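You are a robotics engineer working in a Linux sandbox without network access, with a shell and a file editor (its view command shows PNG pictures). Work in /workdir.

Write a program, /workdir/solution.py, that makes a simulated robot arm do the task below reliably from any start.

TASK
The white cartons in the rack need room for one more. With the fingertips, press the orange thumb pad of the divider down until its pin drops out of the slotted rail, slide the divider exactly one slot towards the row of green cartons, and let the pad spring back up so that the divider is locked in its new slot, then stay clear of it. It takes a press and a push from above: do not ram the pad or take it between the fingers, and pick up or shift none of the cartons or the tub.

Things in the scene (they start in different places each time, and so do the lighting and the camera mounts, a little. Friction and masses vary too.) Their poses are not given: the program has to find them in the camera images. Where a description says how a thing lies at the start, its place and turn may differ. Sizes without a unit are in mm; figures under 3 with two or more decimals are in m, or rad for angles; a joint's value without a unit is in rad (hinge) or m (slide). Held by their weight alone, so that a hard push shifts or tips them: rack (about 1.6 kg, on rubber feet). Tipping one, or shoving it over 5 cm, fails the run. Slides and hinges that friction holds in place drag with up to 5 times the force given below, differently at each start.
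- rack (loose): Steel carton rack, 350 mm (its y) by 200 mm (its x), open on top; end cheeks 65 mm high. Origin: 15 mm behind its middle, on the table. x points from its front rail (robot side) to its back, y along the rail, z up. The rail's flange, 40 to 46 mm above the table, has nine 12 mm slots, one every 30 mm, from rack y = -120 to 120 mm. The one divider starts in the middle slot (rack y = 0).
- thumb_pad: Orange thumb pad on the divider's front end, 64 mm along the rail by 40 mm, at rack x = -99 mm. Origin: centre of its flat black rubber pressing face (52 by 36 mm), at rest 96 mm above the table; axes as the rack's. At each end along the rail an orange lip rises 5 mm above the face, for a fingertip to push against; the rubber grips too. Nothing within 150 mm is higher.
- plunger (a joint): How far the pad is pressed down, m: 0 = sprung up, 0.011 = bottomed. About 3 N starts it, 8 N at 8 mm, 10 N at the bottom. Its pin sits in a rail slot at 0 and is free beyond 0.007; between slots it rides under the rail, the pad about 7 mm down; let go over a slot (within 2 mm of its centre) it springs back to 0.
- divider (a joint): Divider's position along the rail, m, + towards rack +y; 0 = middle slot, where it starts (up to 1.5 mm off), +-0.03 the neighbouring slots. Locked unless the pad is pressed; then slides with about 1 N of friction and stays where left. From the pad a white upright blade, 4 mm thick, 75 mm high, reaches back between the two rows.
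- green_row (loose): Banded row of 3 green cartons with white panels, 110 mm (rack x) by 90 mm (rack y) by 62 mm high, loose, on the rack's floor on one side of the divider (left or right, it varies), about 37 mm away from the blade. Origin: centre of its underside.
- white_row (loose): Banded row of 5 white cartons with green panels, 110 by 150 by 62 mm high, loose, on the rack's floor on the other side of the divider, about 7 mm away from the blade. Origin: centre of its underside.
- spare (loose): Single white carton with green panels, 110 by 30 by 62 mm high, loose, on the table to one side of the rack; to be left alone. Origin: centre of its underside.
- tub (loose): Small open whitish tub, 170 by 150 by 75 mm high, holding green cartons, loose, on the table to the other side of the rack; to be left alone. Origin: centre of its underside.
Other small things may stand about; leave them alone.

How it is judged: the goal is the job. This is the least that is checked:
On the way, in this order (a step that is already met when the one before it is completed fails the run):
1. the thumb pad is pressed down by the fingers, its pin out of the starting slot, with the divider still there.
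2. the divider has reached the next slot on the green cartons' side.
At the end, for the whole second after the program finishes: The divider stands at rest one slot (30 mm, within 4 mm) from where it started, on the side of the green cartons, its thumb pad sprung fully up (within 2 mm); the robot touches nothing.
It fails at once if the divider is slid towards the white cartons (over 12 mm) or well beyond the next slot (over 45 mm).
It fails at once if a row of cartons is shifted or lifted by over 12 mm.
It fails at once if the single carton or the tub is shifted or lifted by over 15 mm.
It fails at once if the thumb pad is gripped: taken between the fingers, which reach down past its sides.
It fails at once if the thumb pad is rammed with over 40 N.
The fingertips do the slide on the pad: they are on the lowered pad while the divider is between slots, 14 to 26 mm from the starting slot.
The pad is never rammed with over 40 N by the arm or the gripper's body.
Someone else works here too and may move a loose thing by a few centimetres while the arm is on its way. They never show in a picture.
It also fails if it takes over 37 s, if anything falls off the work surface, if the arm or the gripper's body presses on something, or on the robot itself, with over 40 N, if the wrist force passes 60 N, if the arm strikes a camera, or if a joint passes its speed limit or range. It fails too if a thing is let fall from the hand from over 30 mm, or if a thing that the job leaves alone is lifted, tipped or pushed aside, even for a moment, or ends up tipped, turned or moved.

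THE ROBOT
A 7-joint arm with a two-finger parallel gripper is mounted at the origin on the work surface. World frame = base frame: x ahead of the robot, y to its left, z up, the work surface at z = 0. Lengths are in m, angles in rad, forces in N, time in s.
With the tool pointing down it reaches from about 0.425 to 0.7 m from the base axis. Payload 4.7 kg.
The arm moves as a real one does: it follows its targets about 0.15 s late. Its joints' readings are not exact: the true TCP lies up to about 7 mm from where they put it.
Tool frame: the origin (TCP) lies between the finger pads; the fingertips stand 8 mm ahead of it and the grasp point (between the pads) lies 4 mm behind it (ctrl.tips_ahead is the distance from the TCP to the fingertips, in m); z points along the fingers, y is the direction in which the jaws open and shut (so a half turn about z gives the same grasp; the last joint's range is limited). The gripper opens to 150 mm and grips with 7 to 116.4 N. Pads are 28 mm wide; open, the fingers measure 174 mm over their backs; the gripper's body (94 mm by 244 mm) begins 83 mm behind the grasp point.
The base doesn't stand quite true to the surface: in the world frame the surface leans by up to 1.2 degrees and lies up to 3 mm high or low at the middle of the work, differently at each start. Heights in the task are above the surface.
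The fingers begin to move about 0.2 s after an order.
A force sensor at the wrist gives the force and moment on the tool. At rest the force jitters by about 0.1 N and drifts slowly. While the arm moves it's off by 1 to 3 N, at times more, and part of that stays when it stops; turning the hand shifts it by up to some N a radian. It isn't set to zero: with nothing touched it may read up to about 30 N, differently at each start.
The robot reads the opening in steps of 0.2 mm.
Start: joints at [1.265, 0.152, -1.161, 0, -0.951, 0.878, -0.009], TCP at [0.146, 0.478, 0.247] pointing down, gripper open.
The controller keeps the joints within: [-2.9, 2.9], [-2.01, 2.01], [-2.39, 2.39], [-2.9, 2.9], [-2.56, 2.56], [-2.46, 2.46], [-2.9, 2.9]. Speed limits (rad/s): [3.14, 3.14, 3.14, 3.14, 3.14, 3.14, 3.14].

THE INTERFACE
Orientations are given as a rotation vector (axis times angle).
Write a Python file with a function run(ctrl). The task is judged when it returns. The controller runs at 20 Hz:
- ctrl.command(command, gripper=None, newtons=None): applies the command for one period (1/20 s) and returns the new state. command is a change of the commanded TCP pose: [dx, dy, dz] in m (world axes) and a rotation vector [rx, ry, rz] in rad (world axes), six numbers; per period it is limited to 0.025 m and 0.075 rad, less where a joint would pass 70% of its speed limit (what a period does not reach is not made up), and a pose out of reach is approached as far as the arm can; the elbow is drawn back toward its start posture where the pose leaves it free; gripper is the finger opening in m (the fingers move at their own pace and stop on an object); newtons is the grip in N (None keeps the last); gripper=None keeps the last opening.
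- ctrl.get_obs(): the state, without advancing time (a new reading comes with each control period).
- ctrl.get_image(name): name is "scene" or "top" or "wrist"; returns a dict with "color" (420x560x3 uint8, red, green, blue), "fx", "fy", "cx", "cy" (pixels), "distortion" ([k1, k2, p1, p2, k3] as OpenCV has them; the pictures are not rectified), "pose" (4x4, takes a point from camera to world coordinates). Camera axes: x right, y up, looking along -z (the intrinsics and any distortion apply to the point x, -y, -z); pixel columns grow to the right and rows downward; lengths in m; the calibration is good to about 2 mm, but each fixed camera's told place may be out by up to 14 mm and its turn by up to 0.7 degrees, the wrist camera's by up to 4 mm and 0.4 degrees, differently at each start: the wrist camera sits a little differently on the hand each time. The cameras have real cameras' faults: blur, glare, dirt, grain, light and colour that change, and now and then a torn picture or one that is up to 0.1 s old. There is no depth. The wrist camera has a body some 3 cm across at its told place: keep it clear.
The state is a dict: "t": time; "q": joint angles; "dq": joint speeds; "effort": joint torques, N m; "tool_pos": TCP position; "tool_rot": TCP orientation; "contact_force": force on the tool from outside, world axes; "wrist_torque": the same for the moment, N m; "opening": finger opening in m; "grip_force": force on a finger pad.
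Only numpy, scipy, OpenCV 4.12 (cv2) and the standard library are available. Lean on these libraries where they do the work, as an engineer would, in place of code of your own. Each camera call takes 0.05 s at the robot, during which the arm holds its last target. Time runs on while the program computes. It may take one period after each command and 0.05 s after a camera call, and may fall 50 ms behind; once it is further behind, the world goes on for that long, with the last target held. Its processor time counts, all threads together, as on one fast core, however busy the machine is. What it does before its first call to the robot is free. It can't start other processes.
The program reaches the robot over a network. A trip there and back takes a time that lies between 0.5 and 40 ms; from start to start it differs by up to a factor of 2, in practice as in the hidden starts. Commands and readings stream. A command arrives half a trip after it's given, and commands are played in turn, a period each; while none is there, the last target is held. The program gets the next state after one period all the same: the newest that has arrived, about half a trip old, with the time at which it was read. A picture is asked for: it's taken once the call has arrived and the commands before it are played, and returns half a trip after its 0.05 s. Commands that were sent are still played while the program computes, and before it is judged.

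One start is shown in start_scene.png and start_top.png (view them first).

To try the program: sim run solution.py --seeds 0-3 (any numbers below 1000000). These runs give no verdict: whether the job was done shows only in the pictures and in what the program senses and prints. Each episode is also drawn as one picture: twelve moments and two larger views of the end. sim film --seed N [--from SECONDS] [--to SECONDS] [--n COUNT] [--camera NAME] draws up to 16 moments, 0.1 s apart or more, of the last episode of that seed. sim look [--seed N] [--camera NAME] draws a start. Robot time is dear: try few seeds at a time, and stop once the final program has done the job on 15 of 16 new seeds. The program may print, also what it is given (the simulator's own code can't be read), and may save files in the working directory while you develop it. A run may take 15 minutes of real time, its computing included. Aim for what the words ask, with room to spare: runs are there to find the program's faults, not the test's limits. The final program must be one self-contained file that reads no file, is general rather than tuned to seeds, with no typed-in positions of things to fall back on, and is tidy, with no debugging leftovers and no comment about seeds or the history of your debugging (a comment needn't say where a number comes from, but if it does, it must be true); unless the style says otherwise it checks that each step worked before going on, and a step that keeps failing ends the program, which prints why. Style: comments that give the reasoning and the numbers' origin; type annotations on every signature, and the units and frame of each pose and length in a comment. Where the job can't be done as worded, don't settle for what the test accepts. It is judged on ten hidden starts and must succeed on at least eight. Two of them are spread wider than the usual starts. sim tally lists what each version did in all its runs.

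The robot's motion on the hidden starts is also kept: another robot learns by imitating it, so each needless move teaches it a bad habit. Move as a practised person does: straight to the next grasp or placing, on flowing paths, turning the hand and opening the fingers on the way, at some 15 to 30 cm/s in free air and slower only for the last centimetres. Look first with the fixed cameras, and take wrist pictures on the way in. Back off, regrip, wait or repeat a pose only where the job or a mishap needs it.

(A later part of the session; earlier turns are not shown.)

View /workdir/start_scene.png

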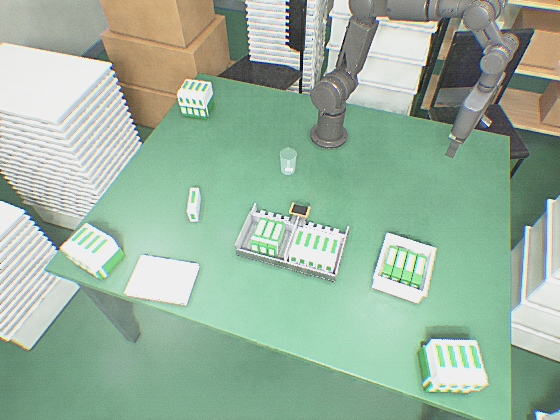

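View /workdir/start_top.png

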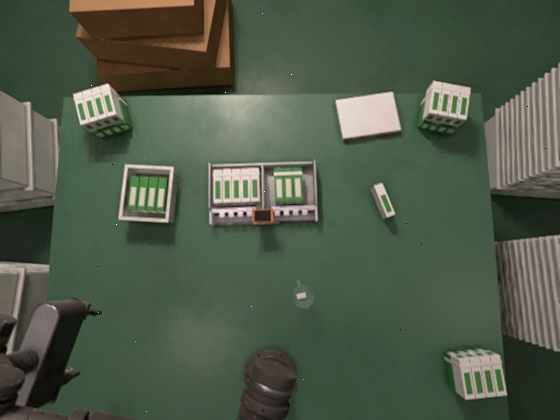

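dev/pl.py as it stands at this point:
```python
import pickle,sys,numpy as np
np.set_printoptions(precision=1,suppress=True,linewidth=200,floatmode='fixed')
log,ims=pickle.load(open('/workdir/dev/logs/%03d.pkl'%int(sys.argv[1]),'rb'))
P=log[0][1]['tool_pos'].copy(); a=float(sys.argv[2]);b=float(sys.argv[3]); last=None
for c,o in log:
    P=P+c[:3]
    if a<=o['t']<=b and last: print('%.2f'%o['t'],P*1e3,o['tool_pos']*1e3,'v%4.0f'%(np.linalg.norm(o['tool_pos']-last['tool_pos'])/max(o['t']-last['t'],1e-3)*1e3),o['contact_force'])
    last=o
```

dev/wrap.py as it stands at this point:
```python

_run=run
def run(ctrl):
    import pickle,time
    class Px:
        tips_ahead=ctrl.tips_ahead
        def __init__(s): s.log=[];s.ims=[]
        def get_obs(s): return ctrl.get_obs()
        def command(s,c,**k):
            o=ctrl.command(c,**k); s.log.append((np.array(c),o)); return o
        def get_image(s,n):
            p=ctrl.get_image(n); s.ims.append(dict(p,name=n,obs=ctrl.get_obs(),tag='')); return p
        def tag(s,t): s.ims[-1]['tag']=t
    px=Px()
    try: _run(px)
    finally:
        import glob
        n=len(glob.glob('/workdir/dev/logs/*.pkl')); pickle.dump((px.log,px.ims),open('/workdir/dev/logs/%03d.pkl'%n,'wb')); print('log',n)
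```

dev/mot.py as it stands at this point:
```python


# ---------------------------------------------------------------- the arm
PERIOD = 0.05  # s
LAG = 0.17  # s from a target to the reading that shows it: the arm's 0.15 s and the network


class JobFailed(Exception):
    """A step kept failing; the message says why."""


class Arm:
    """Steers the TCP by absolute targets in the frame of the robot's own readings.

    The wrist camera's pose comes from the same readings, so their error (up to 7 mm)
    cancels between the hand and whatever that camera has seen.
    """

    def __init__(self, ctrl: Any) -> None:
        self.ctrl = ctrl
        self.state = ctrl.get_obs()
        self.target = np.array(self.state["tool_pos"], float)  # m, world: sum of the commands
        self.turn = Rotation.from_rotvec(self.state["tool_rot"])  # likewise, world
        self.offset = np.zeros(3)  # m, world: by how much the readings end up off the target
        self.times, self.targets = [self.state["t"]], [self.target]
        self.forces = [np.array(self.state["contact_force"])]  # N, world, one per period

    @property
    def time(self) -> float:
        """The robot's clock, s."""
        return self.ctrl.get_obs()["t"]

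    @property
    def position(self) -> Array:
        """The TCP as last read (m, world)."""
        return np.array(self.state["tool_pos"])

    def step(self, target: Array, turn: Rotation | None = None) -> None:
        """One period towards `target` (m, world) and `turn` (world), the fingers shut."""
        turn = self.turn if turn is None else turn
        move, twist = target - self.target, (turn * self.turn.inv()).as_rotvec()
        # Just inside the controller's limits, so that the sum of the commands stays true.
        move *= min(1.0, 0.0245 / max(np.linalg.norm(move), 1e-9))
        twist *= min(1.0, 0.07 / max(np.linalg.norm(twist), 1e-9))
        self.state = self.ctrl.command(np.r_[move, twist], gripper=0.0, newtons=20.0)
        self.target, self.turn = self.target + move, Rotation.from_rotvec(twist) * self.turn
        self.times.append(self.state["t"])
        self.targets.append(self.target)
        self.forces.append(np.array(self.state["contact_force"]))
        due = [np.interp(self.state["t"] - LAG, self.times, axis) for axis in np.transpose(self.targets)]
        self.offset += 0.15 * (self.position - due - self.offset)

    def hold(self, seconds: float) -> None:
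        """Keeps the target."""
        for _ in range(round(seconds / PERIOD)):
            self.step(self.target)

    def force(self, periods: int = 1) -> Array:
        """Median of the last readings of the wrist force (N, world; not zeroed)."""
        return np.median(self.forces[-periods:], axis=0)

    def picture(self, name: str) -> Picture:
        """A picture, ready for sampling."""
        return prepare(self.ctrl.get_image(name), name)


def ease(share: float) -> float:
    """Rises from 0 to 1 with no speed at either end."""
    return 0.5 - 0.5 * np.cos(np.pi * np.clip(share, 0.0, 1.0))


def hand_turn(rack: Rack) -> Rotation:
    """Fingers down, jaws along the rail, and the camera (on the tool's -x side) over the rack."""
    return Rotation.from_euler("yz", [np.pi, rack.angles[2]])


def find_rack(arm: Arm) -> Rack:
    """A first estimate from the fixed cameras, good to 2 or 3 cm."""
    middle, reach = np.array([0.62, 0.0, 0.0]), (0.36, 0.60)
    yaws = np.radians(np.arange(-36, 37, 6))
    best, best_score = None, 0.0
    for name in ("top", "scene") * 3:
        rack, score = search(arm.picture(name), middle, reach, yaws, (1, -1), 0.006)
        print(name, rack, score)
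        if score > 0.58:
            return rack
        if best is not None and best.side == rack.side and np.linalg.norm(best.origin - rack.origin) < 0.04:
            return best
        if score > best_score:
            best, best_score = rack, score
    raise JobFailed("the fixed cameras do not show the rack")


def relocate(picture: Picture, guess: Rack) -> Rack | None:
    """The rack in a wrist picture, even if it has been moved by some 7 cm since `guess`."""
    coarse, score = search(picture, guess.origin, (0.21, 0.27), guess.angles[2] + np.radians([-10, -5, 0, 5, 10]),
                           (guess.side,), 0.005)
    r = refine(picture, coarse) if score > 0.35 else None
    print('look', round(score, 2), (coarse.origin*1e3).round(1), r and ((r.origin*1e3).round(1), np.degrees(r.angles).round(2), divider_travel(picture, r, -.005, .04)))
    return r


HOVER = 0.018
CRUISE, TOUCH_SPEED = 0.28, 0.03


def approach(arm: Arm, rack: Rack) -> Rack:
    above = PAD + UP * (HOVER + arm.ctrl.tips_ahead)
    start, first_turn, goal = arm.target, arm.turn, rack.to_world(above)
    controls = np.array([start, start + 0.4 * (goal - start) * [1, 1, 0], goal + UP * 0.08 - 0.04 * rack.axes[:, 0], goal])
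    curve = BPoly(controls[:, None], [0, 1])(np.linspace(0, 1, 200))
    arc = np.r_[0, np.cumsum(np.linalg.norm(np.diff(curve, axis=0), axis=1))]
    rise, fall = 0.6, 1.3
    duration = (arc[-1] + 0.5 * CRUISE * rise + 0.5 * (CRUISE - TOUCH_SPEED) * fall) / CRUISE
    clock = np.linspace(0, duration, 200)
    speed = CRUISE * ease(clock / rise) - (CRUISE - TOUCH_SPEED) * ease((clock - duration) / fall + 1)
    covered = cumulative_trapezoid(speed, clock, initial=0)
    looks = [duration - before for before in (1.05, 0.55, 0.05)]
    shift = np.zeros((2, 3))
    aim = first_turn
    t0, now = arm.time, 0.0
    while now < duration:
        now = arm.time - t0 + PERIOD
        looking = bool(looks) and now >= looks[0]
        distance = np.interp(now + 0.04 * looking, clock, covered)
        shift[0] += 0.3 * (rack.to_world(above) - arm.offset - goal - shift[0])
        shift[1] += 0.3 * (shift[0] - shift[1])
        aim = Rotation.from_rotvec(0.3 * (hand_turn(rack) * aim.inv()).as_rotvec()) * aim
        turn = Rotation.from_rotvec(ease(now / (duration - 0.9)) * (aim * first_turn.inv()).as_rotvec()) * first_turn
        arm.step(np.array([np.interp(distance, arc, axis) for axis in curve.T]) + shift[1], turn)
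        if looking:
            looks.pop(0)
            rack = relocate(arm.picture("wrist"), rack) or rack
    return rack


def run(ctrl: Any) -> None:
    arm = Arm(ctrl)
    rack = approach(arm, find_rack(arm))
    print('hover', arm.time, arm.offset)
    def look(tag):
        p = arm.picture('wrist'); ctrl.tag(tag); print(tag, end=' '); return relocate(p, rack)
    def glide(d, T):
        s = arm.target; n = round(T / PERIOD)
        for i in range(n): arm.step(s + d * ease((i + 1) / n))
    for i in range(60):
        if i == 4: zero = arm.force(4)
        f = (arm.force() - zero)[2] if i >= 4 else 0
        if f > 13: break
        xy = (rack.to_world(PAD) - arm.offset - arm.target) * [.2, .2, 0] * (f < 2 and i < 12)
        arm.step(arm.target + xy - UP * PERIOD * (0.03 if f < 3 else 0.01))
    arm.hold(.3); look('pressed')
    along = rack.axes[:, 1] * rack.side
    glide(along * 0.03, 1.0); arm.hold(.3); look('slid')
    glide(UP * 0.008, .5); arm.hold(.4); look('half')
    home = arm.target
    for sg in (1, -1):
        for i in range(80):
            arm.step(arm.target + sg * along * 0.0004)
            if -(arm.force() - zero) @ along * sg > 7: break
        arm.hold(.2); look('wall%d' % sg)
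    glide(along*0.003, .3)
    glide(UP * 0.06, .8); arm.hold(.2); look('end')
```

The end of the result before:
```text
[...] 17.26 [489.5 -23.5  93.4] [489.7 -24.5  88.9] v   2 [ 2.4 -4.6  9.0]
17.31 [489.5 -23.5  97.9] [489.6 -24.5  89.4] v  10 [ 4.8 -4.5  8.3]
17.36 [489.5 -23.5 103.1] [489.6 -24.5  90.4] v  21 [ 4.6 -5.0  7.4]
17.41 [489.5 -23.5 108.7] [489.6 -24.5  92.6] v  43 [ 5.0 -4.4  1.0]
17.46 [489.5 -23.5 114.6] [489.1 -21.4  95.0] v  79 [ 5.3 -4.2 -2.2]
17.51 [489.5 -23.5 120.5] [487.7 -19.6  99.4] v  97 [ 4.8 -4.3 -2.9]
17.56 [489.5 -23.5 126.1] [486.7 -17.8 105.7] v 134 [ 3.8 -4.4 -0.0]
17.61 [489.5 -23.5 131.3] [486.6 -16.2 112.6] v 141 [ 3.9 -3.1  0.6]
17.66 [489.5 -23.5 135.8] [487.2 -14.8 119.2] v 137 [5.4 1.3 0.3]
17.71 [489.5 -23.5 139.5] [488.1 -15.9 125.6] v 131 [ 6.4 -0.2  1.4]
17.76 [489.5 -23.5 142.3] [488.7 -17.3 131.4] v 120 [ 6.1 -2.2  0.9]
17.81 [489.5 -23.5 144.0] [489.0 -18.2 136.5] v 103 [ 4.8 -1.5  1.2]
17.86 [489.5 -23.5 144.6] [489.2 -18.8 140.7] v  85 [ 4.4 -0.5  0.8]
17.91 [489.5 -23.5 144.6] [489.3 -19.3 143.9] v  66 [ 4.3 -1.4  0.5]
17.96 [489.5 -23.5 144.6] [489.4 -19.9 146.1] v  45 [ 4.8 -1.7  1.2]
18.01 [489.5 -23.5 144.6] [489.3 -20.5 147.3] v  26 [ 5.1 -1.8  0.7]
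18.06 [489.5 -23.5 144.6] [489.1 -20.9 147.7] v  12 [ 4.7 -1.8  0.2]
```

```bash
cd /workdir/dev; python3 - <<'E'
s=open('mot.py').read()
s=s[:s.index('def run(ctrl')]
s=s.replace("self.offset += 0.15","self.offset += 0.08")
s=s.replace('''    def hold(self''','''    def under_way(self) -> Array:
        """The motion (m, world) that is commanded but does not show in the readings yet."""
        return self.target - [np.interp(self.state["t"] - LAG, self.times, axis) for axis in np.transpose(self.targets)]

    def hold(self''').replace('''        due = [np.interp(self.state["t"] - LAG, self.times, axis) for axis in np.transpose(self.targets)]
''','''        due = self.target - self.under_way()
''').replace("(guess.side,), 0.005","(1, -1), 0.005")
s+='''
DEPTH = 0.0094


def press(arm, rack, top=None):
    zero, z = arm.force(3), arm.position[2]
    touch = None
    for _ in range(100):
        push, last, z = (arm.force() - zero)[2], z, arm.position[2]
        if push < 2.0:
            touch = None
            zero = zero + 0.2 * (arm.force() - zero)
        elif touch is None:
            touch = (z + last) / 2
        speed = TOUCH_SPEED
        if touch is not None:
            to_go = DEPTH - ((top or touch) - z) + 0.6 * arm.under_way()[2]
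            if push > 12 or (to_go <= 0 and push > 7):
                return touch, zero
            speed = np.clip(8 * to_go, 0.010, TOUCH_SPEED)
        arm.step(arm.target - UP * speed * PERIOD)
    raise JobFailed('no pad')


def slide(arm, rack, distance, top, zero):
    along = rack.axes[:, 1] * rack.side * np.sign(distance)
    start = arm.position
    for tick in range(80):
        to_go = abs(distance) - (arm.position + arm.under_way() - start) @ along
        if to_go < 0.0001: break
        force = arm.force(2) - zero
        speed = min(0.012 * (tick + 1), 0.05, 0.004 + 4.5 * to_go)
        depth = top + rack.axes[2] [1] * 0 - arm.position[2]
        down = 0.008 * (int(depth - arm.under_way()[2] < 0.0088 and force[2] < 12) - int(force[2] > 15))
        if -force @ along > 10: break
        arm.step(arm.target + (along * speed - UP * down) * PERIOD)
    arm.hold(0.2)
    return (arm.position - start) @ along * np.sign(distance)


def release(arm, top):
    on, off = [], []
    for tick in range(60):
        depth = top - arm.position[2]
        arm.step(arm.target + UP * PERIOD * min(0.015 * (tick + 1), 0.03))
        depth = top - arm.position[2]
        if 0.001 < depth < 0.005: on.append(arm.force()[2])
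        elif depth < -0.0015: off.append(arm.force()[2])
        if len(off) >= 3: break
    print('release', np.round(on, 1), np.round(off, 1))
    return np.median(on) - np.median(off) > 2


def run(ctrl: Any) -> None:
    arm = Arm(ctrl)
    rack = approach(arm, find_rack(arm))
    print('hover', arm.time, arm.offset)
    def look(tag):
        p = arm.picture('wrist'); ctrl.tag(tag); print(tag, round(arm.time,2), end=' '); r = relocate(p, rack); return r and divider_travel(p, r, -.005, .04)
    top, zero = press(arm, rack)
    print('touch', top - 0.008 - rack.to_world(PAD)[2], (arm.position - rack.to_world(PAD)) @ rack.axes)
    t0 = look('pressed')
    m = slide(arm, rack, PITCH - np.clip(0.6 * t0, -.0012, .0012), top, zero)
    t1 = look('slid'); print('moved', m, t1 - t0, 'depth', top - arm.position[2], arm.force() - zero)
    ok = release(arm, top); print('latched', ok)
    look('released')
    if ok:
        for i in range(60):
            arm.step(arm.target - UP * 0.0006)
            if top - arm.position[2] > 0.0032: break
        arm.hold(.3); print('depth', top - arm.position[2])
        along = rack.axes[:, 1] * rack.side; home = arm.position
        for sg in (1, -1):
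            for i in range(70):
                arm.step(arm.target + sg * along * 0.0005)
                if -(arm.force() - zero) @ along * sg > 7.5 or (arm.position - home) @ along * sg > .005: break
            arm.hold(.15); look('wall%d' % sg); print((arm.position - home) @ along, arm.force() - zero)
    s = arm.target
    for i in range(14): arm.step(s + UP * .07 * ease((i + 1) / 14))
    arm.hold(.2); look('end')
'''
open('mot.py','w').write(s)
E
sed -i 's/^_run=run/np.set_printoptions(suppress=True,precision=4)\n_run=run/' wrap.py
cat vis.py mot.py wrap.py > exp.py; cd ..; sim run dev/exp.py --seeds 3,5,9,21
```

```text
seed 3: ran (16.01 s, 0.07 s of it while the program computed)
  peaks (forces smoothed over 0.04 s; joint_speed as a share of its limit): {'wrist_N': 16.71, 'joint_speed': 0.23}
  printed:
    top Rack(origin=array([0.59 , 0.006, 0.   ]), angles=array([0.    , 0.    , 0.1047]), side=-1) 0.7190109491348267
    look 0.7 [585.  16.   0.] (array([585.9,  15.8,   0.1]), array([-0.42, -0.08,  1.28]), -0.0005673408855315453)
    look 0.66 [590.9  15.8   0.1] (array([588.3,  15.8,  -1. ]), array([ 0.9 , -0.17,  1.95]), -0.002091785699210959)
    look 0.65 [588.3  15.8  -1. ] (array([587.6,  16. ,  -1.3]), array([ 0.66, -0.36,  1.87]), -0.0019467330326093362)
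    hover 3.3417 [-0.0033  0.0025  0.0049]
    touch -0.0032826901978924294 [ 0.0044 -0.0013 -0.0036]
    pressed 4.62 look 0.63 [587.6  16.   -1.3] (array([587.6,  16. ,  -1.9]), array([ 0.66, -0.2 ,  1.93]), -0.002005623617471429)
    slid 6.01 look 0.62 [587.6  16.   -1.3] (array([588. ,  16.1,  -1.8]), array([ 0.69, -0.18,  1.94]), 0.028974665605077464)
    moved 0.03136366724380738 0.030980289222548894 depth 0.011610113289790155 [-0.8383  4.6115 15.6147]
    release [5.8 5.2 4.1] [-0.3 -0.2  0.1]
    latched True
    released 7.09 look 0.62 [587.6  16.   -1.3] (array([588.3,  16. ,  -1. ]), array([ 0.67, -0.44,  1.92]), 0.02898958926153137)
    depth 0.005171930353161228
    wall1 10.53 look 0.62 [587.6  16.   -1.3] (array([587.8,  16.2,  -1.2]), array([ 0.43, -0.27,  1.86]), 0.03358190652515623)
    0.00660764042134892 [-0.2302  5.7539  5.1632]
    wall-1 13.71 look 0.62 [587.6  16.   -1.3] (array([587.7,  16.1,  -1.4]), array([ 0.56, -0.3 ,  1.9 ]), 0.020133680380531586)
    -0.006652423733409274 [-0.4399 -4.8959  7.3085]
    end 14.69 look 0.6 [587.6  16.   -1.3] (array([587.6,  16.2,  -1.1]), array([ 0.67, -0.33,  1.88]), 0.019947247367911043)
    log 1
seed 5: ran (16.87 s, 0.1 s of it while the program computed)
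  peaks (forces smoothed over 0.04 s; joint_speed as a share of its limit): {'wrist_N': 30.13, 'joint_speed': 0.2}
  printed:
    top Rack(origin=array([0.59 , 0.156, 0.   ]), angles=array([ 0.    ,  0.    , -0.1047]), side=1) 0.784534215927124
    look 0.72 [590. 156.   0.] (array([590.2, 153.8,  -2.3]), array([ 0.02,  1.14, -6.58]), 0.00048780606292712035)
    look 0.54 [590.2 153.8  -2.3] (array([589.7, 156.7,  -1.1]), array([-0.29,  1.68, -6.17]), -0.0028191005076514558)
    look 0.54 [589.7 156.7  -1.1] (array([588.7, 157.4,  -1.4]), array([ 0.3 ,  1.32, -5.74]), -0.0016658831838132753)
    hover 2.95 [-0.0008  0.0018  0.0068]
    touch -0.0008606945480050393 [ 0.007  -0.0014 -0.0014]
    pressed 4.09 look 0.56 [588.7 157.4  -1.4] (array([588.7, 157.5,  -1.7]), array([ 0.37,  1.23, -5.74]), -0.0015915120720919732)
    slid 5.74 look 0.55 [588.7 157.4  -1.4] (array([588.5, 157.1,  -1.7]), array([ 0.66,  1.15, -5.72]), 0.029923130862978722)
    moved 0.03115199076568701 0.0315146429350707 depth 0.01062253620877901 [-4.097  -4.9831  9.7029]
    release [2.9 2.8 2.2] [-3.4 -2.1 -1.7]
    latched True
    released 6.73 look 0.56 [588.7 157.4  -1.4] (array([588.5, 157.6,  -1. ]), array([ 0.7 ,  1.21, -5.68]), 0.03057386736178887)
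    depth 0.005443852257237758
    wall1 11.38 look 0.56 [588.7 157.4  -1.4] (array([588.4, 157.1,  -1.7]), array([ 0.66,  1.12, -5.72]), 0.036280413949379)
    0.006193133656529739 [-5.4566 -5.214  11.3109]
    wall-1 14.57 look 0.55 [588.7 157.4  -1.4] (array([588.5, 157.1,  -1.7]), array([ 0.66,  1.17, -5.72]), 0.023856215159181737)
    -0.006688698992592231 [-4.9342  5.0778  8.9023]
    end 15.56 look 0.56 [588.7 157.4  -1.4] (array([588.6, 157.3,  -1.1]), array([ 0.38,  1.5 , -5.89]), 0.022659676395540007)
    log 3
seed 9: ran (16.73 s, 0.07 s of it while the program computed)
  peaks (forces smoothed over 0.04 s; joint_speed as a share of its limit): {'wrist_N': 26.25, 'joint_speed': 0.21}
  printed:
    top Rack(origin=array([ 0.722, -0.024,  0.   ]), angles=array([0.    , 0.    , 0.1047]), side=1) 0.7925973534584045
    look 0.72 [707. -29.   0.] (array([708.7, -29.3,  -4.2]), array([-1.01,  0.27,  6.24]), 0.001811219216831887)
    look 0.58 [708.7 -29.3  -4.2] (array([707.7, -27.4,  -4.6]), array([-1.25,  1.14,  6.52]), -0.00098810128590776)
    look 0.51 [712.7 -27.4  -4.6] (array([708.4, -27.3,  -5.2]), array([-0.58,  1.25,  6.87]), 0.00046698249751716506)
    hover 3.7 [0.0007 0.0023 0.0084]
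    touch -0.0028072418593912823 [ 0.0063  0.0029 -0.0027]
    pressed 5.04 look 0.5 [708.4 -27.3  -5.2] (array([707.8, -27.1,  -5.3]), array([-0.63,  1.22,  6.82]), 0.00030712186156306415)
    slid 6.33 look 0.47 [708.4 -27.3  -5.2] (array([707.6, -28.1,  -4.3]), array([-0.68,  0.14,  6.74]), 0.030858407297183293)
    moved 0.030010540076503736 0.03055128543562023 depth 0.01100837179746883 [-4.0097 -2.9042 10.6732]
    release [ 1.4  0.6 -1.1] [-7.3 -6.3 -4.6]
    latched True
    released 7.41 look 0.47 [713.4 -27.3  -5.2] (array([708.3, -28.2,  -3.2]), array([-0.97, -0.64,  6.6 ]), 0.03106121183212381)
    depth 0.004977538333704623
    wall1 11.35 look 0.47 [708.4 -27.3  -5.2] (array([707.6, -28.1,  -4.7]), array([-0.37,  0.33,  6.84]), 0.03791948746537673)
    0.006700827813134471 [-1.3699 -2.5956  6.9708]
    wall-1 14.43 look 0.47 [708.4 -27.3  -5.2] (array([707.5, -28.2,  -4.1]), array([-0.84, -0.21,  6.71]), 0.024259200944087934)
    -0.006514869715071188 [-0.2586  1.8941  7.6567]
    end 15.42 look 0.51 [713.4 -27.3  -5.2] (array([708.5, -27. ,  -4.9]), array([-0.63,  1.24,  6.83]), 0.023632273997203447)
    log 2
seed 21: ran (16.89 s, 0.15 s of it while the program computed)
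  peaks (forces smoothed over 0.04 s; joint_speed as a share of its limit): {'wrist_N': 22.86, 'joint_speed': 0.2}
  printed:
    top Rack(origin=array([0.698, 0.018, 0.   ]), angles=array([ 0.    ,  0.    , -0.2094]), side=1) 0.5516654253005981
    scene Rack(origin=array([0.686, 0.006, 0.   ]), angles=array([ 0.    ,  0.    , -0.2094]), side=1) 0.6411409378051758
    look 0.58 [681.   6.   0.] (array([678. ,   5.3,  -2.8]), array([ -2.46,   1.15, -10.74]), -0.0016023430824512615)
    look 0.66 [683.    5.3  -2.8] (array([677.6,   5.8,  -3.3]), array([ -0.7 ,   1.71, -10.47]), 0.0006305329192036879)
    look 0.64 [682.6   5.8  -3.3] (array([677.3,   6.3,  -4.3]), array([ -0.56,   1.56, -10.3 ]), 0.0012416402754800704)
    hover 3.6417 [0.0027 0.0021 0.0083]
    touch -0.0009451379588628211 [ 0.0049  0.0046 -0.0008]
    pressed 4.92 look 0.64 [682.3   6.3  -4.3] (array([677.1,   6.5,  -4.4]), array([ -0.68,   1.53, -10.31]), 0.0011985539961169708)
    slid 6.31 look 0.64 [682.3   6.3  -4.3] (array([676.8,   6. ,  -3.9]), array([ -0.36,   1.36, -10.21]), 0.031184138002057445)
    moved 0.029270289365763903 0.029985584005940473 depth 0.012303700477202001 [-2.2817 -3.5286 10.7236]
    release [7.1 6.8 6.  5.3] [0.6 0.9 1.2]
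    latched True
    released 7.39 look 0.64 [682.3   6.3  -4.3] (array([677.1,   6.1,  -3.3]), array([ -0.32,   1.16, -10.19]), 0.031061033272504573)
    depth 0.005327837067617844
    wall1 11.37 look 0.64 [682.3   6.3  -4.3] (array([676.7,   6.1,  -3.7]), array([ -0.38,   1.35, -10.16]), 0.03759728686636663)
    0.006734030276102482 [-0.2919 -3.2226  8.0047]
    wall-1 14.6 look 0.64 [682.3   6.3  -4.3] (array([676.7,   5.9,  -3.9]), array([ -0.28,   1.27, -10.16]), 0.025167133628908777)
    -0.0067121126496454036 [-0.9268  4.5224  7.5613]
    end 15.58 look 0.63 [682.3   6.3  -4.3] (array([677. ,   6.3,  -4. ]), array([ -0.41,   1.4 , -10.23]), 0.02393280900962418)
    log 4
seed 3 drawn, picture: /workdir/pics/film_7_3.png
seed 5 drawn, picture: /workdir/pics/film_7_5.png
seed 9 drawn, picture: /workdir/pics/film_7_9.png
seed 21 drawn, picture: /workdir/pics/film_7_21.png
4 run
```

```bash
cd /workdir; python3 dev/pl.py 3 2.7 12 | awk 'NR<85||NR%2'; echo; python3 dev/pl.py 1 7 14 | awk 'NR%3==0'
```

View /workdir/pics/film_7_5.png

```text
2.71 [493.9 164.2 118.6] [488.9 164.5 129.1] v  82 [  5.9 -13.1  -2.7]
2.76 [494.8 164.4 117.4] [491.1 165.0 127.0] v  62 [  5.7 -13.8  -2.6]
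2.81 [495.9 164.6 115.5] [492.9 165.5 125.1] v  52 [  5.8 -13.5  -2.1]
2.95 [495.8 164.8 115.7] [496.1 167.6 120.9] v  41 [  5.7 -11.0  -2.5]
3.00 [495.8 164.8 114.2] [496.9 166.8 119.9] v  30 [  6.2 -14.4  -2.9]
3.05 [495.8 164.8 112.7] [497.4 166.1 119.6] v  19 [  5.6 -14.2  -2.8]
3.10 [495.8 164.8 111.2] [497.9 165.9 119.5] v  11 [  5.2 -13.4  -2.3]
3.15 [495.8 164.8 109.7] [498.7 165.7 119.3] v  15 [  4.9 -13.5  -2.3]
3.20 [495.8 164.8 108.2] [499.6 165.6 119.0] v  19 [  5.5 -14.1  -1.9]
3.25 [495.8 164.8 106.7] [500.5 165.6 118.7] v  20 [  5.0 -13.5  -1.9]
3.30 [495.8 164.8 105.2] [501.8 165.7 118.3] v  27 [  5.4 -13.5  -0.6]
3.35 [495.8 164.8 103.7] [502.4 165.7 117.0] v  29 [  6.0 -13.2  -1.2]
3.40 [495.8 164.8 102.2] [501.8 165.4 114.8] v  47 [  5.3 -13.7  -2.5]
3.45 [495.8 164.8 100.7] [500.7 165.0 112.4] v  52 [  4.4 -14.1  -2.4]
3.50 [495.8 164.8  99.2] [500.1 164.7 110.3] v  45 [  5.1 -13.9  -3.1]
3.55 [495.8 164.8  97.7] [499.9 164.6 108.3] v  39 [  5.5 -14.1  -2.6]
3.60 [495.8 164.8  96.2] [499.6 164.5 106.5] v  37 [  4.9 -13.1  -2.5]
3.65 [495.8 164.8  94.7] [499.4 164.4 104.7] v  36 [  5.2 -12.9  -3.1]
3.70 [495.8 164.8  93.2] [499.3 164.4 103.3] v  28 [  5.2 -13.2   1.3]
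3.75 [495.8 164.8  91.7] [499.3 164.5 102.2] v  21 [  4.4 -13.8   2.7]
3.80 [495.8 164.8  90.2] [499.2 164.5 100.7] v  31 [  4.5 -13.9   3.0]
3.85 [495.8 164.8  89.0] [499.2 164.5  99.1] v  31 [  4.0 -13.9   3.6]
3.90 [495.8 164.8  88.3] [499.2 164.5  97.8] v  27 [  3.9 -12.9   4.4]
3.95 [495.8 164.8  87.8] [499.2 164.5  96.5] v  26 [  3.3 -13.1   5.6]
4.00 [495.8 164.8  87.3] [499.2 164.5  95.3] v  23 [  4.0 -12.9   6.0]
4.14 [495.8 165.4  87.3] [499.2 164.6  93.5] v  13 [  3.2 -13.1   6.9]
4.19 [495.9 166.6  87.3] [499.2 164.6  93.3] v   5 [  3.2 -12.9   7.5]
4.24 [496.1 168.4  87.3] [499.2 164.6  93.2] v   2 [  3.3 -13.0   7.7]
4.29 [496.4 170.8  87.3] [499.2 164.6  93.0] v   4 [  2.8 -13.1   8.0]
4.34 [496.6 173.3  87.4] [499.2 164.6  92.6] v   7 [  2.4 -13.6  12.7]
4.39 [496.9 175.8  87.4] [499.1 164.9  92.5] v   6 [  1.8 -17.2  17.7]
4.44 [497.1 178.3  87.8] [499.1 164.9  92.3] v   4 [ -0.2 -17.3  24.4]
4.49 [497.4 180.7  88.2] [499.1 164.8  92.2] v   1 [ -1.8 -17.0  26.6]
4.54 [497.6 183.2  88.6] [499.2 164.8  92.2] v   1 [ -2.6 -17.3  26.4]
4.59 [497.9 185.7  89.0] [499.2 164.9  92.3] v   2 [ -2.6 -19.3  26.5]
4.64 [498.1 188.2  89.4] [499.3 166.0  92.3] v  21 [ -2.8 -18.8  24.8]
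4.69 [498.4 190.7  89.8] [499.5 168.2  92.4] v  45 [ -2.5 -18.4  23.5]
4.74 [498.6 193.2  90.3] [499.8 170.9  92.5] v  53 [ -2.3 -17.4  22.5]
4.79 [498.9 195.7  90.7] [500.0 173.3  92.6] v  48 [ -2.5 -18.8  20.2]
4.84 [499.1 198.2  91.1] [500.3 175.7  92.7] v  49 [ -2.5 -17.8  19.2]
4.89 [499.4 200.6  91.5] [500.5 178.1  92.7] v  49 [ -2.2 -17.8  17.0]
4.94 [499.6 202.8  91.9] [500.7 180.6  92.8] v  49 [ -1.7 -17.8  16.5]
4.99 [499.8 204.5  92.3] [500.9 183.0  92.9] v  48 [ -1.5 -18.2  14.9]
5.04 [499.9 205.8  92.7] [501.2 185.3  93.0] v  48 [  0.2 -17.2  13.4]
5.09 [500.0 206.9  93.1] [501.4 187.5  93.1] v  44 [ -0.0 -17.3  12.5]
5.14 [500.1 207.8  93.5] [501.5 189.4  93.1] v  38 [  0.8 -17.7  11.4]
5.19 [500.1 208.4  93.5] [501.7 190.9  93.2] v  30 [  0.9 -17.8   9.9]
5.24 [500.2 208.9  93.5] [501.8 191.9  93.3] v  20 [  0.7 -18.1   8.8]
5.29 [500.2 209.4  93.5] [501.9 192.5  93.3] v  11 [  0.9 -18.6   7.5]
5.34 [500.3 209.8  93.5] [501.9 193.2  93.3] v  14 [  1.3 -18.2   7.0]
5.39 [500.3 210.1  93.5] [502.0 193.9  93.4] v  14 [  1.5 -17.7   7.0]
5.44 [500.3 210.3  93.5] [502.0 194.4  93.4] v  10 [  1.1 -18.1   7.1]
5.49 [500.3 210.3  93.5] [502.1 194.8  93.4] v   9 [  1.2 -18.4   7.0]
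5.54 [500.3 210.3  93.5] [502.1 195.2  93.4] v   7 [  1.4 -18.4   7.3]
5.59 [500.3 210.3  93.5] [502.1 195.4  93.4] v   5 [  1.4 -18.4   7.2]
5.64 [500.3 210.3  93.5] [502.1 195.6  93.4] v   3 [  1.1 -18.5   7.2]
5.79 [500.3 210.3  94.3] [502.1 195.7  93.4] v   1 [  1.4 -18.7   7.2]
5.84 [500.3 210.3  95.8] [502.1 195.7  93.4] v   0 [  1.4 -18.7   7.0]
5.89 [500.3 210.3  97.3] [502.1 195.7  93.5] v   2 [  1.4 -18.7   7.0]
5.94 [500.3 210.3  98.8] [502.2 195.7  93.8] v   7 [  1.0 -18.3   6.6]
5.99 [500.3 210.3 100.3] [502.2 195.7  94.5] v  13 [  0.9 -18.3   6.8]
6.04 [500.3 210.3 101.8] [502.2 195.7  95.2] v  16 [  1.0 -18.4   6.0]
6.09 [500.3 210.3 103.3] [502.3 195.8  96.1] v  17 [  0.3 -18.0   5.4]
6.14 [500.3 210.3 104.8] [502.3 195.8  97.0] v  18 [ -0.2 -17.7   5.1]
6.19 [500.3 210.3 106.3] [502.4 195.9  97.9] v  18 [ -0.7 -18.3   4.6]
6.24 [500.3 210.3 107.8] [502.4 195.9  98.9] v  19 [ -0.3 -17.7   3.8]
6.29 [500.3 210.3 109.3] [502.6 196.0  99.9] v  21 [  0.1 -17.4   2.9]
6.34 [500.3 210.3 110.8] [503.1 196.4 101.0] v  26 [  1.7 -17.0   2.8]
6.39 [500.3 210.3 112.3] [503.5 196.8 102.2] v  26 [  2.2 -16.4   2.2]
6.44 [500.3 210.3 113.8] [503.8 197.1 103.3] v  25 [  3.7 -16.1   0.6]
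6.49 [500.3 210.3 115.3] [504.4 198.1 105.3] v  45 [  5.3 -16.5  -3.3]
6.54 [500.3 210.3 116.8] [505.1 203.2 108.0] v 117 [  5.3 -10.9  -3.4]
6.59 [500.3 210.3 118.3] [505.6 206.9 111.1] v  97 [  4.8 -10.8  -2.1]
6.64 [500.3 210.3 119.8] [505.1 210.3 114.0] v  90 [  6.3 -12.3  -1.7]
6.78 [500.3 210.3 119.2] [502.9 213.3 120.6] v  53 [  5.1 -14.0  -2.1]
6.83 [500.3 210.3 118.6] [503.2 212.4 121.9] v  33 [  5.6 -13.9  -2.2]
6.88 [500.3 210.3 118.0] [503.2 212.1 122.5] v  13 [  5.6 -13.7  -2.4]
6.93 [500.3 210.3 117.4] [502.9 212.3 122.5] v   7 [  5.5 -13.9  -2.8]
6.98 [500.3 210.3 116.8] [502.6 212.7 122.4] v  11 [  5.3 -13.6  -3.2]
7.03 [500.3 210.3 116.2] [502.4 213.5 122.5] v  16 [  5.5 -13.6  -2.8]
7.08 [500.3 210.3 115.6] [502.0 214.2 122.5] v  16 [  4.3 -11.4  -2.6]
7.13 [500.3 210.3 115.0] [502.3 213.5 122.4] v  16 [  5.0 -14.2  -2.7]
7.18 [500.3 210.3 114.4] [502.6 212.9 122.5] v  12 [  5.0 -13.7  -2.5]
7.23 [500.3 210.3 113.8] [502.7 212.6 122.5] v   7 [  5.2 -13.5  -2.7]
7.28 [500.3 210.3 113.2] [502.9 212.1 122.4] v  10 [  5.0 -14.2  -2.7]
7.38 [500.3 210.3 112.0] [503.6 211.7 121.8] v  14 [  6.0 -13.8  -2.0]
7.48 [500.3 210.3 110.8] [502.6 210.8 119.7] v  23 [  5.6 -13.3  -2.3]
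7.58 [500.3 210.3 109.6] [502.2 210.3 118.2] v  15 [  5.3 -13.8  -2.5]
7.68 [500.3 210.3 108.4] [502.7 210.3 116.9] v  14 [  4.8 -13.6  -2.4]
7.78 [500.3 210.3 107.2] [503.0 210.0 114.9] v  23 [  5.5 -13.6  -2.4]
7.88 [500.3 210.3 106.0] [503.0 209.9 112.9] v  18 [  5.9 -13.6  -2.4]
7.98 [500.3 210.3 104.8] [503.0 209.9 111.3] v  16 [  5.3 -13.4  -2.6]
8.08 [500.3 210.3 103.6] [503.0 210.0 109.8] v  14 [  5.5 -13.5  -2.3]
8.18 [500.3 210.3 102.4] [503.0 209.8 108.9] v   7 [  5.6 -14.0  -0.9]
8.28 [500.3 210.3 101.2] [502.7 209.5 107.1] v  19 [  5.1 -13.5  -2.6]
8.38 [500.3 210.3 100.0] [502.9 209.5 106.0] v  11 [  5.4 -13.9  -2.1]
8.48 [500.3 210.3  98.8] [503.0 209.5 104.8] v  11 [  5.4 -14.2  -1.2]
8.58 [500.3 210.3  97.6] [503.0 209.6 104.2] v   7 [  4.8 -14.1   1.8]
8.68 [500.3 210.3  96.4] [503.0 209.6 102.9] v  13 [  4.5 -14.5   1.9]
8.78 [500.3 210.3  95.2] [503.0 209.6 101.6] v  13 [  3.9 -14.5   3.2]
8.88 [500.3 210.3  94.0] [502.9 209.6 100.4] v  11 [  3.4 -14.4   4.1]
8.98 [500.3 210.3  94.0] [502.9 209.6  99.4] v  11 [  3.2 -14.6   4.3]
9.08 [500.3 210.3  94.0] [502.9 209.6  98.7] v   5 [  3.0 -14.2   4.7]
9.18 [500.3 210.3  94.0] [502.9 209.6  98.6] v   1 [  3.2 -14.2   4.8]
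9.28 [500.4 211.3  94.0] [502.9 209.6  98.5] v   0 [  3.2 -14.2   4.8]
9.38 [500.5 212.3  94.0] [502.9 209.6  98.5] v   1 [  2.7 -14.1   5.5]
9.48 [500.6 213.3  94.0] [502.9 209.6  97.8] v   6 [  2.7 -14.4   5.3]
9.58 [500.7 214.3  94.0] [502.9 209.6  97.2] v   7 [  2.5 -14.4   5.7]
9.68 [500.8 215.3  94.0] [502.9 209.8  96.6] v   6 [  3.8 -16.4   6.2]
9.78 [500.9 216.3  94.0] [502.8 209.7  95.9] v   6 [  3.8 -16.2   6.4]
9.88 [501.0 217.3  94.0] [502.8 209.7  95.3] v   6 [  3.1 -15.4   6.8]
9.98 [501.1 218.3  94.0] [502.8 209.8  94.7] v   6 [  3.5 -16.1   7.0]
10.08 [501.2 219.3  94.0] [502.8 209.8  94.1] v   6 [  3.2 -16.7   6.9]
10.18 [501.3 220.3  94.0] [502.8 209.8  93.9] v   2 [  2.5 -16.6   7.2]
10.28 [501.4 221.3  94.1] [502.9 209.8  93.8] v   1 [  1.8 -17.1   7.2]
10.38 [501.5 222.3  94.1] [502.9 209.8  93.7] v   1 [  1.4 -17.0   7.4]
10.48 [501.6 223.3  94.1] [502.9 209.9  93.6] v   1 [  1.2 -17.9   7.3]
10.58 [501.7 224.3  94.1] [502.9 209.9  93.5] v   1 [  0.8 -18.3   7.7]
10.68 [501.8 225.3  94.1] [502.9 210.5  93.5] v   8 [  0.5 -18.0   7.9]
10.78 [501.9 226.3  94.1] [503.0 211.5  93.5] v  10 [  0.8 -18.2   8.6]
10.88 [502.0 227.2  94.1] [503.1 212.6  93.6] v  10 [ -0.0 -18.5   8.8]
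10.98 [502.1 228.2  94.1] [503.2 213.6  93.6] v  10 [  0.2 -17.9   8.8]
11.08 [502.2 229.2  94.1] [503.3 214.5  93.6] v  10 [  0.5 -18.0   8.8]
11.18 [502.3 229.7  94.1] [503.4 215.5  93.6] v  10 [  0.4 -18.1   8.2]
11.28 [502.3 229.7  94.1] [503.5 215.8  93.6] v   1 [ -0.3 -18.7   8.8]
11.47 [502.2 228.7  94.1] [503.5 216.1  93.6] v   0 [ -0.3 -18.6   8.9]
11.57 [502.1 227.7  94.1] [503.5 216.1  93.6] v   0 [  0.1 -18.8   8.8]
11.68 [502.0 226.7  94.1] [503.5 216.1  93.6] v   0 [ -0.0 -18.7   9.0]
11.78 [501.9 225.8  94.1] [503.5 216.1  93.6] v   0 [ -0.1 -18.7   8.7]
11.88 [501.8 224.8  94.1] [503.5 216.0  93.6] v   1 [ -0.2 -18.3   8.8]
11.97 [501.7 223.8  94.1] [503.5 216.0  93.6] v   0 [ -0.2 -17.8   9.0]

7.19 [493.7 -29.1 110.6] [493.8 -26.2 113.8] v  29 [ 5.0 -1.6  0.6]
7.34 [493.7 -29.1 108.8] [493.6 -26.5 114.2] v   3 [ 5.0 -1.5 -0.0]
7.49 [493.7 -29.1 107.0] [493.6 -26.5 114.3] v   2 [ 4.8 -1.7 -0.1]
7.64 [493.7 -29.1 105.2] [494.0 -27.0 114.3] v   7 [ 4.6 -1.8 -0.0]
7.79 [493.7 -29.1 103.4] [494.7 -27.2 112.8] v  23 [ 4.7 -1.7 -0.2]
7.94 [493.7 -29.1 101.6] [494.2 -27.2 110.4] v  16 [ 4.6 -1.5  0.7]
8.09 [493.7 -29.1  99.8] [493.7 -27.2 107.1] v  22 [ 4.9 -1.5  0.4]
8.24 [493.7 -29.1  98.0] [493.5 -27.2 104.5] v  16 [ 4.8 -1.6 -0.1]
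8.39 [493.7 -29.1  96.2] [493.5 -27.2 102.3] v  14 [ 4.8 -2.1  0.5]
8.54 [493.7 -29.1  94.4] [493.5 -27.2 100.4] v  13 [ 4.9 -1.6  0.0]
8.69 [493.7 -29.1  92.6] [493.4 -27.2  98.5] v  12 [ 5.0 -1.2  2.3]
8.84 [493.7 -29.1  90.8] [493.4 -27.2  97.4] v  15 [ 4.4 -1.2  4.0]
8.99 [493.7 -29.1  89.0] [493.4 -27.1  95.5] v  13 [ 5.1 -1.3  5.4]
9.14 [493.7 -29.1  89.0] [493.4 -27.1  93.9] v   9 [ 4.7 -1.5  6.1]
9.29 [493.7 -29.1  89.0] [493.4 -27.1  93.6] v   1 [ 4.4 -1.3  6.6]
9.44 [493.8 -30.6  89.0] [493.4 -27.1  93.6] v   0 [ 4.5 -1.3  6.5]
9.59 [493.8 -32.1  89.0] [493.5 -27.1  93.6] v   0 [ 4.3 -1.0  6.8]
9.74 [493.9 -33.6  89.0] [493.5 -27.5  93.6] v   3 [4.9 3.3 6.9]
9.89 [493.9 -35.1  89.0] [493.5 -28.8  93.3] v   9 [5.3 3.3 7.0]
10.04 [494.0 -36.6  88.9] [493.6 -30.3  93.1] v  10 [5.4 3.9 6.9]
10.19 [494.0 -38.1  88.9] [493.6 -31.4  92.8] v   9 [5.5 5.0 6.1]
10.34 [494.1 -39.1  88.9] [493.5 -32.8  92.6] v  10 [5.1 4.5 5.7]
10.57 [494.0 -38.6  88.9] [493.4 -34.1  92.4] v   2 [5.0 4.6 5.7]
10.72 [494.0 -37.1  88.9] [493.4 -34.1  92.4] v   0 [5.2 4.8 5.5]
10.88 [493.9 -35.6  89.0] [493.4 -34.1  92.4] v   0 [5.1 4.7 5.8]
11.03 [493.9 -34.1  89.0] [493.4 -33.9  92.4] v   2 [4.8 1.4 5.9]
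11.18 [493.8 -32.6  89.0] [493.4 -33.7  92.4] v   0 [ 4.5 -2.0  5.9]
11.32 [493.8 -31.1  89.0] [493.4 -33.7  92.4] v   0 [ 4.5 -2.2  5.7]
11.47 [493.7 -29.6  89.0] [493.4 -33.7  92.4] v   0 [ 4.5 -1.9  5.9]
11.62 [493.7 -28.1  89.0] [493.4 -33.7  92.4] v   0 [ 4.4 -2.0  5.8]
11.78 [493.6 -26.6  89.1] [493.4 -33.6  92.4] v   1 [ 4.3 -3.2  6.0]
11.93 [493.6 -25.1  89.1] [493.4 -33.6  92.4] v   0 [ 4.5 -3.6  5.9]
12.07 [493.5 -23.6  89.1] [493.4 -33.6  92.2] v   1 [ 4.7 -3.9  6.9]
12.22 [493.5 -22.1  89.1] [493.4 -33.5  92.2] v   1 [ 4.4 -4.6  7.3]
12.38 [493.4 -20.6  89.1] [493.3 -32.9  92.1] v   7 [ 4.2 -6.3  7.5]
12.53 [493.4 -19.1  89.1] [493.3 -31.5  91.9] v  10 [ 4.2 -6.3  7.5]
12.68 [493.3 -17.6  89.2] [493.2 -30.0  91.8] v  10 [ 4.6 -6.2  7.3]
12.82 [493.3 -16.1  89.2] [493.2 -28.5  91.7] v  10 [ 4.2 -6.4  7.7]
12.97 [493.3 -14.6  89.2] [493.1 -27.0  91.6] v  10 [ 4.5 -6.1  7.4]
13.12 [493.2 -13.1  89.2] [493.1 -25.4  91.5] v  10 [ 3.9 -6.6  7.9]
13.28 [493.2 -11.6  89.2] [493.0 -23.9  91.4] v  10 [ 3.8 -7.0  7.7]
13.43 [493.1 -10.1  89.2] [492.9 -22.4  91.3] v  10 [ 4.0 -6.4  8.0]
13.57 [493.1  -9.6  89.2] [492.9 -20.9  91.3] v  10 [ 4.2 -6.0  7.4]
13.81 [493.1  -9.6  92.7] [492.8 -20.1  91.2] v   0 [ 4.3 -6.3  7.9]
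13.96 [493.1  -9.6 109.1] [492.8 -20.1  91.9] v  12 [ 4.8 -6.2  4.2]
```

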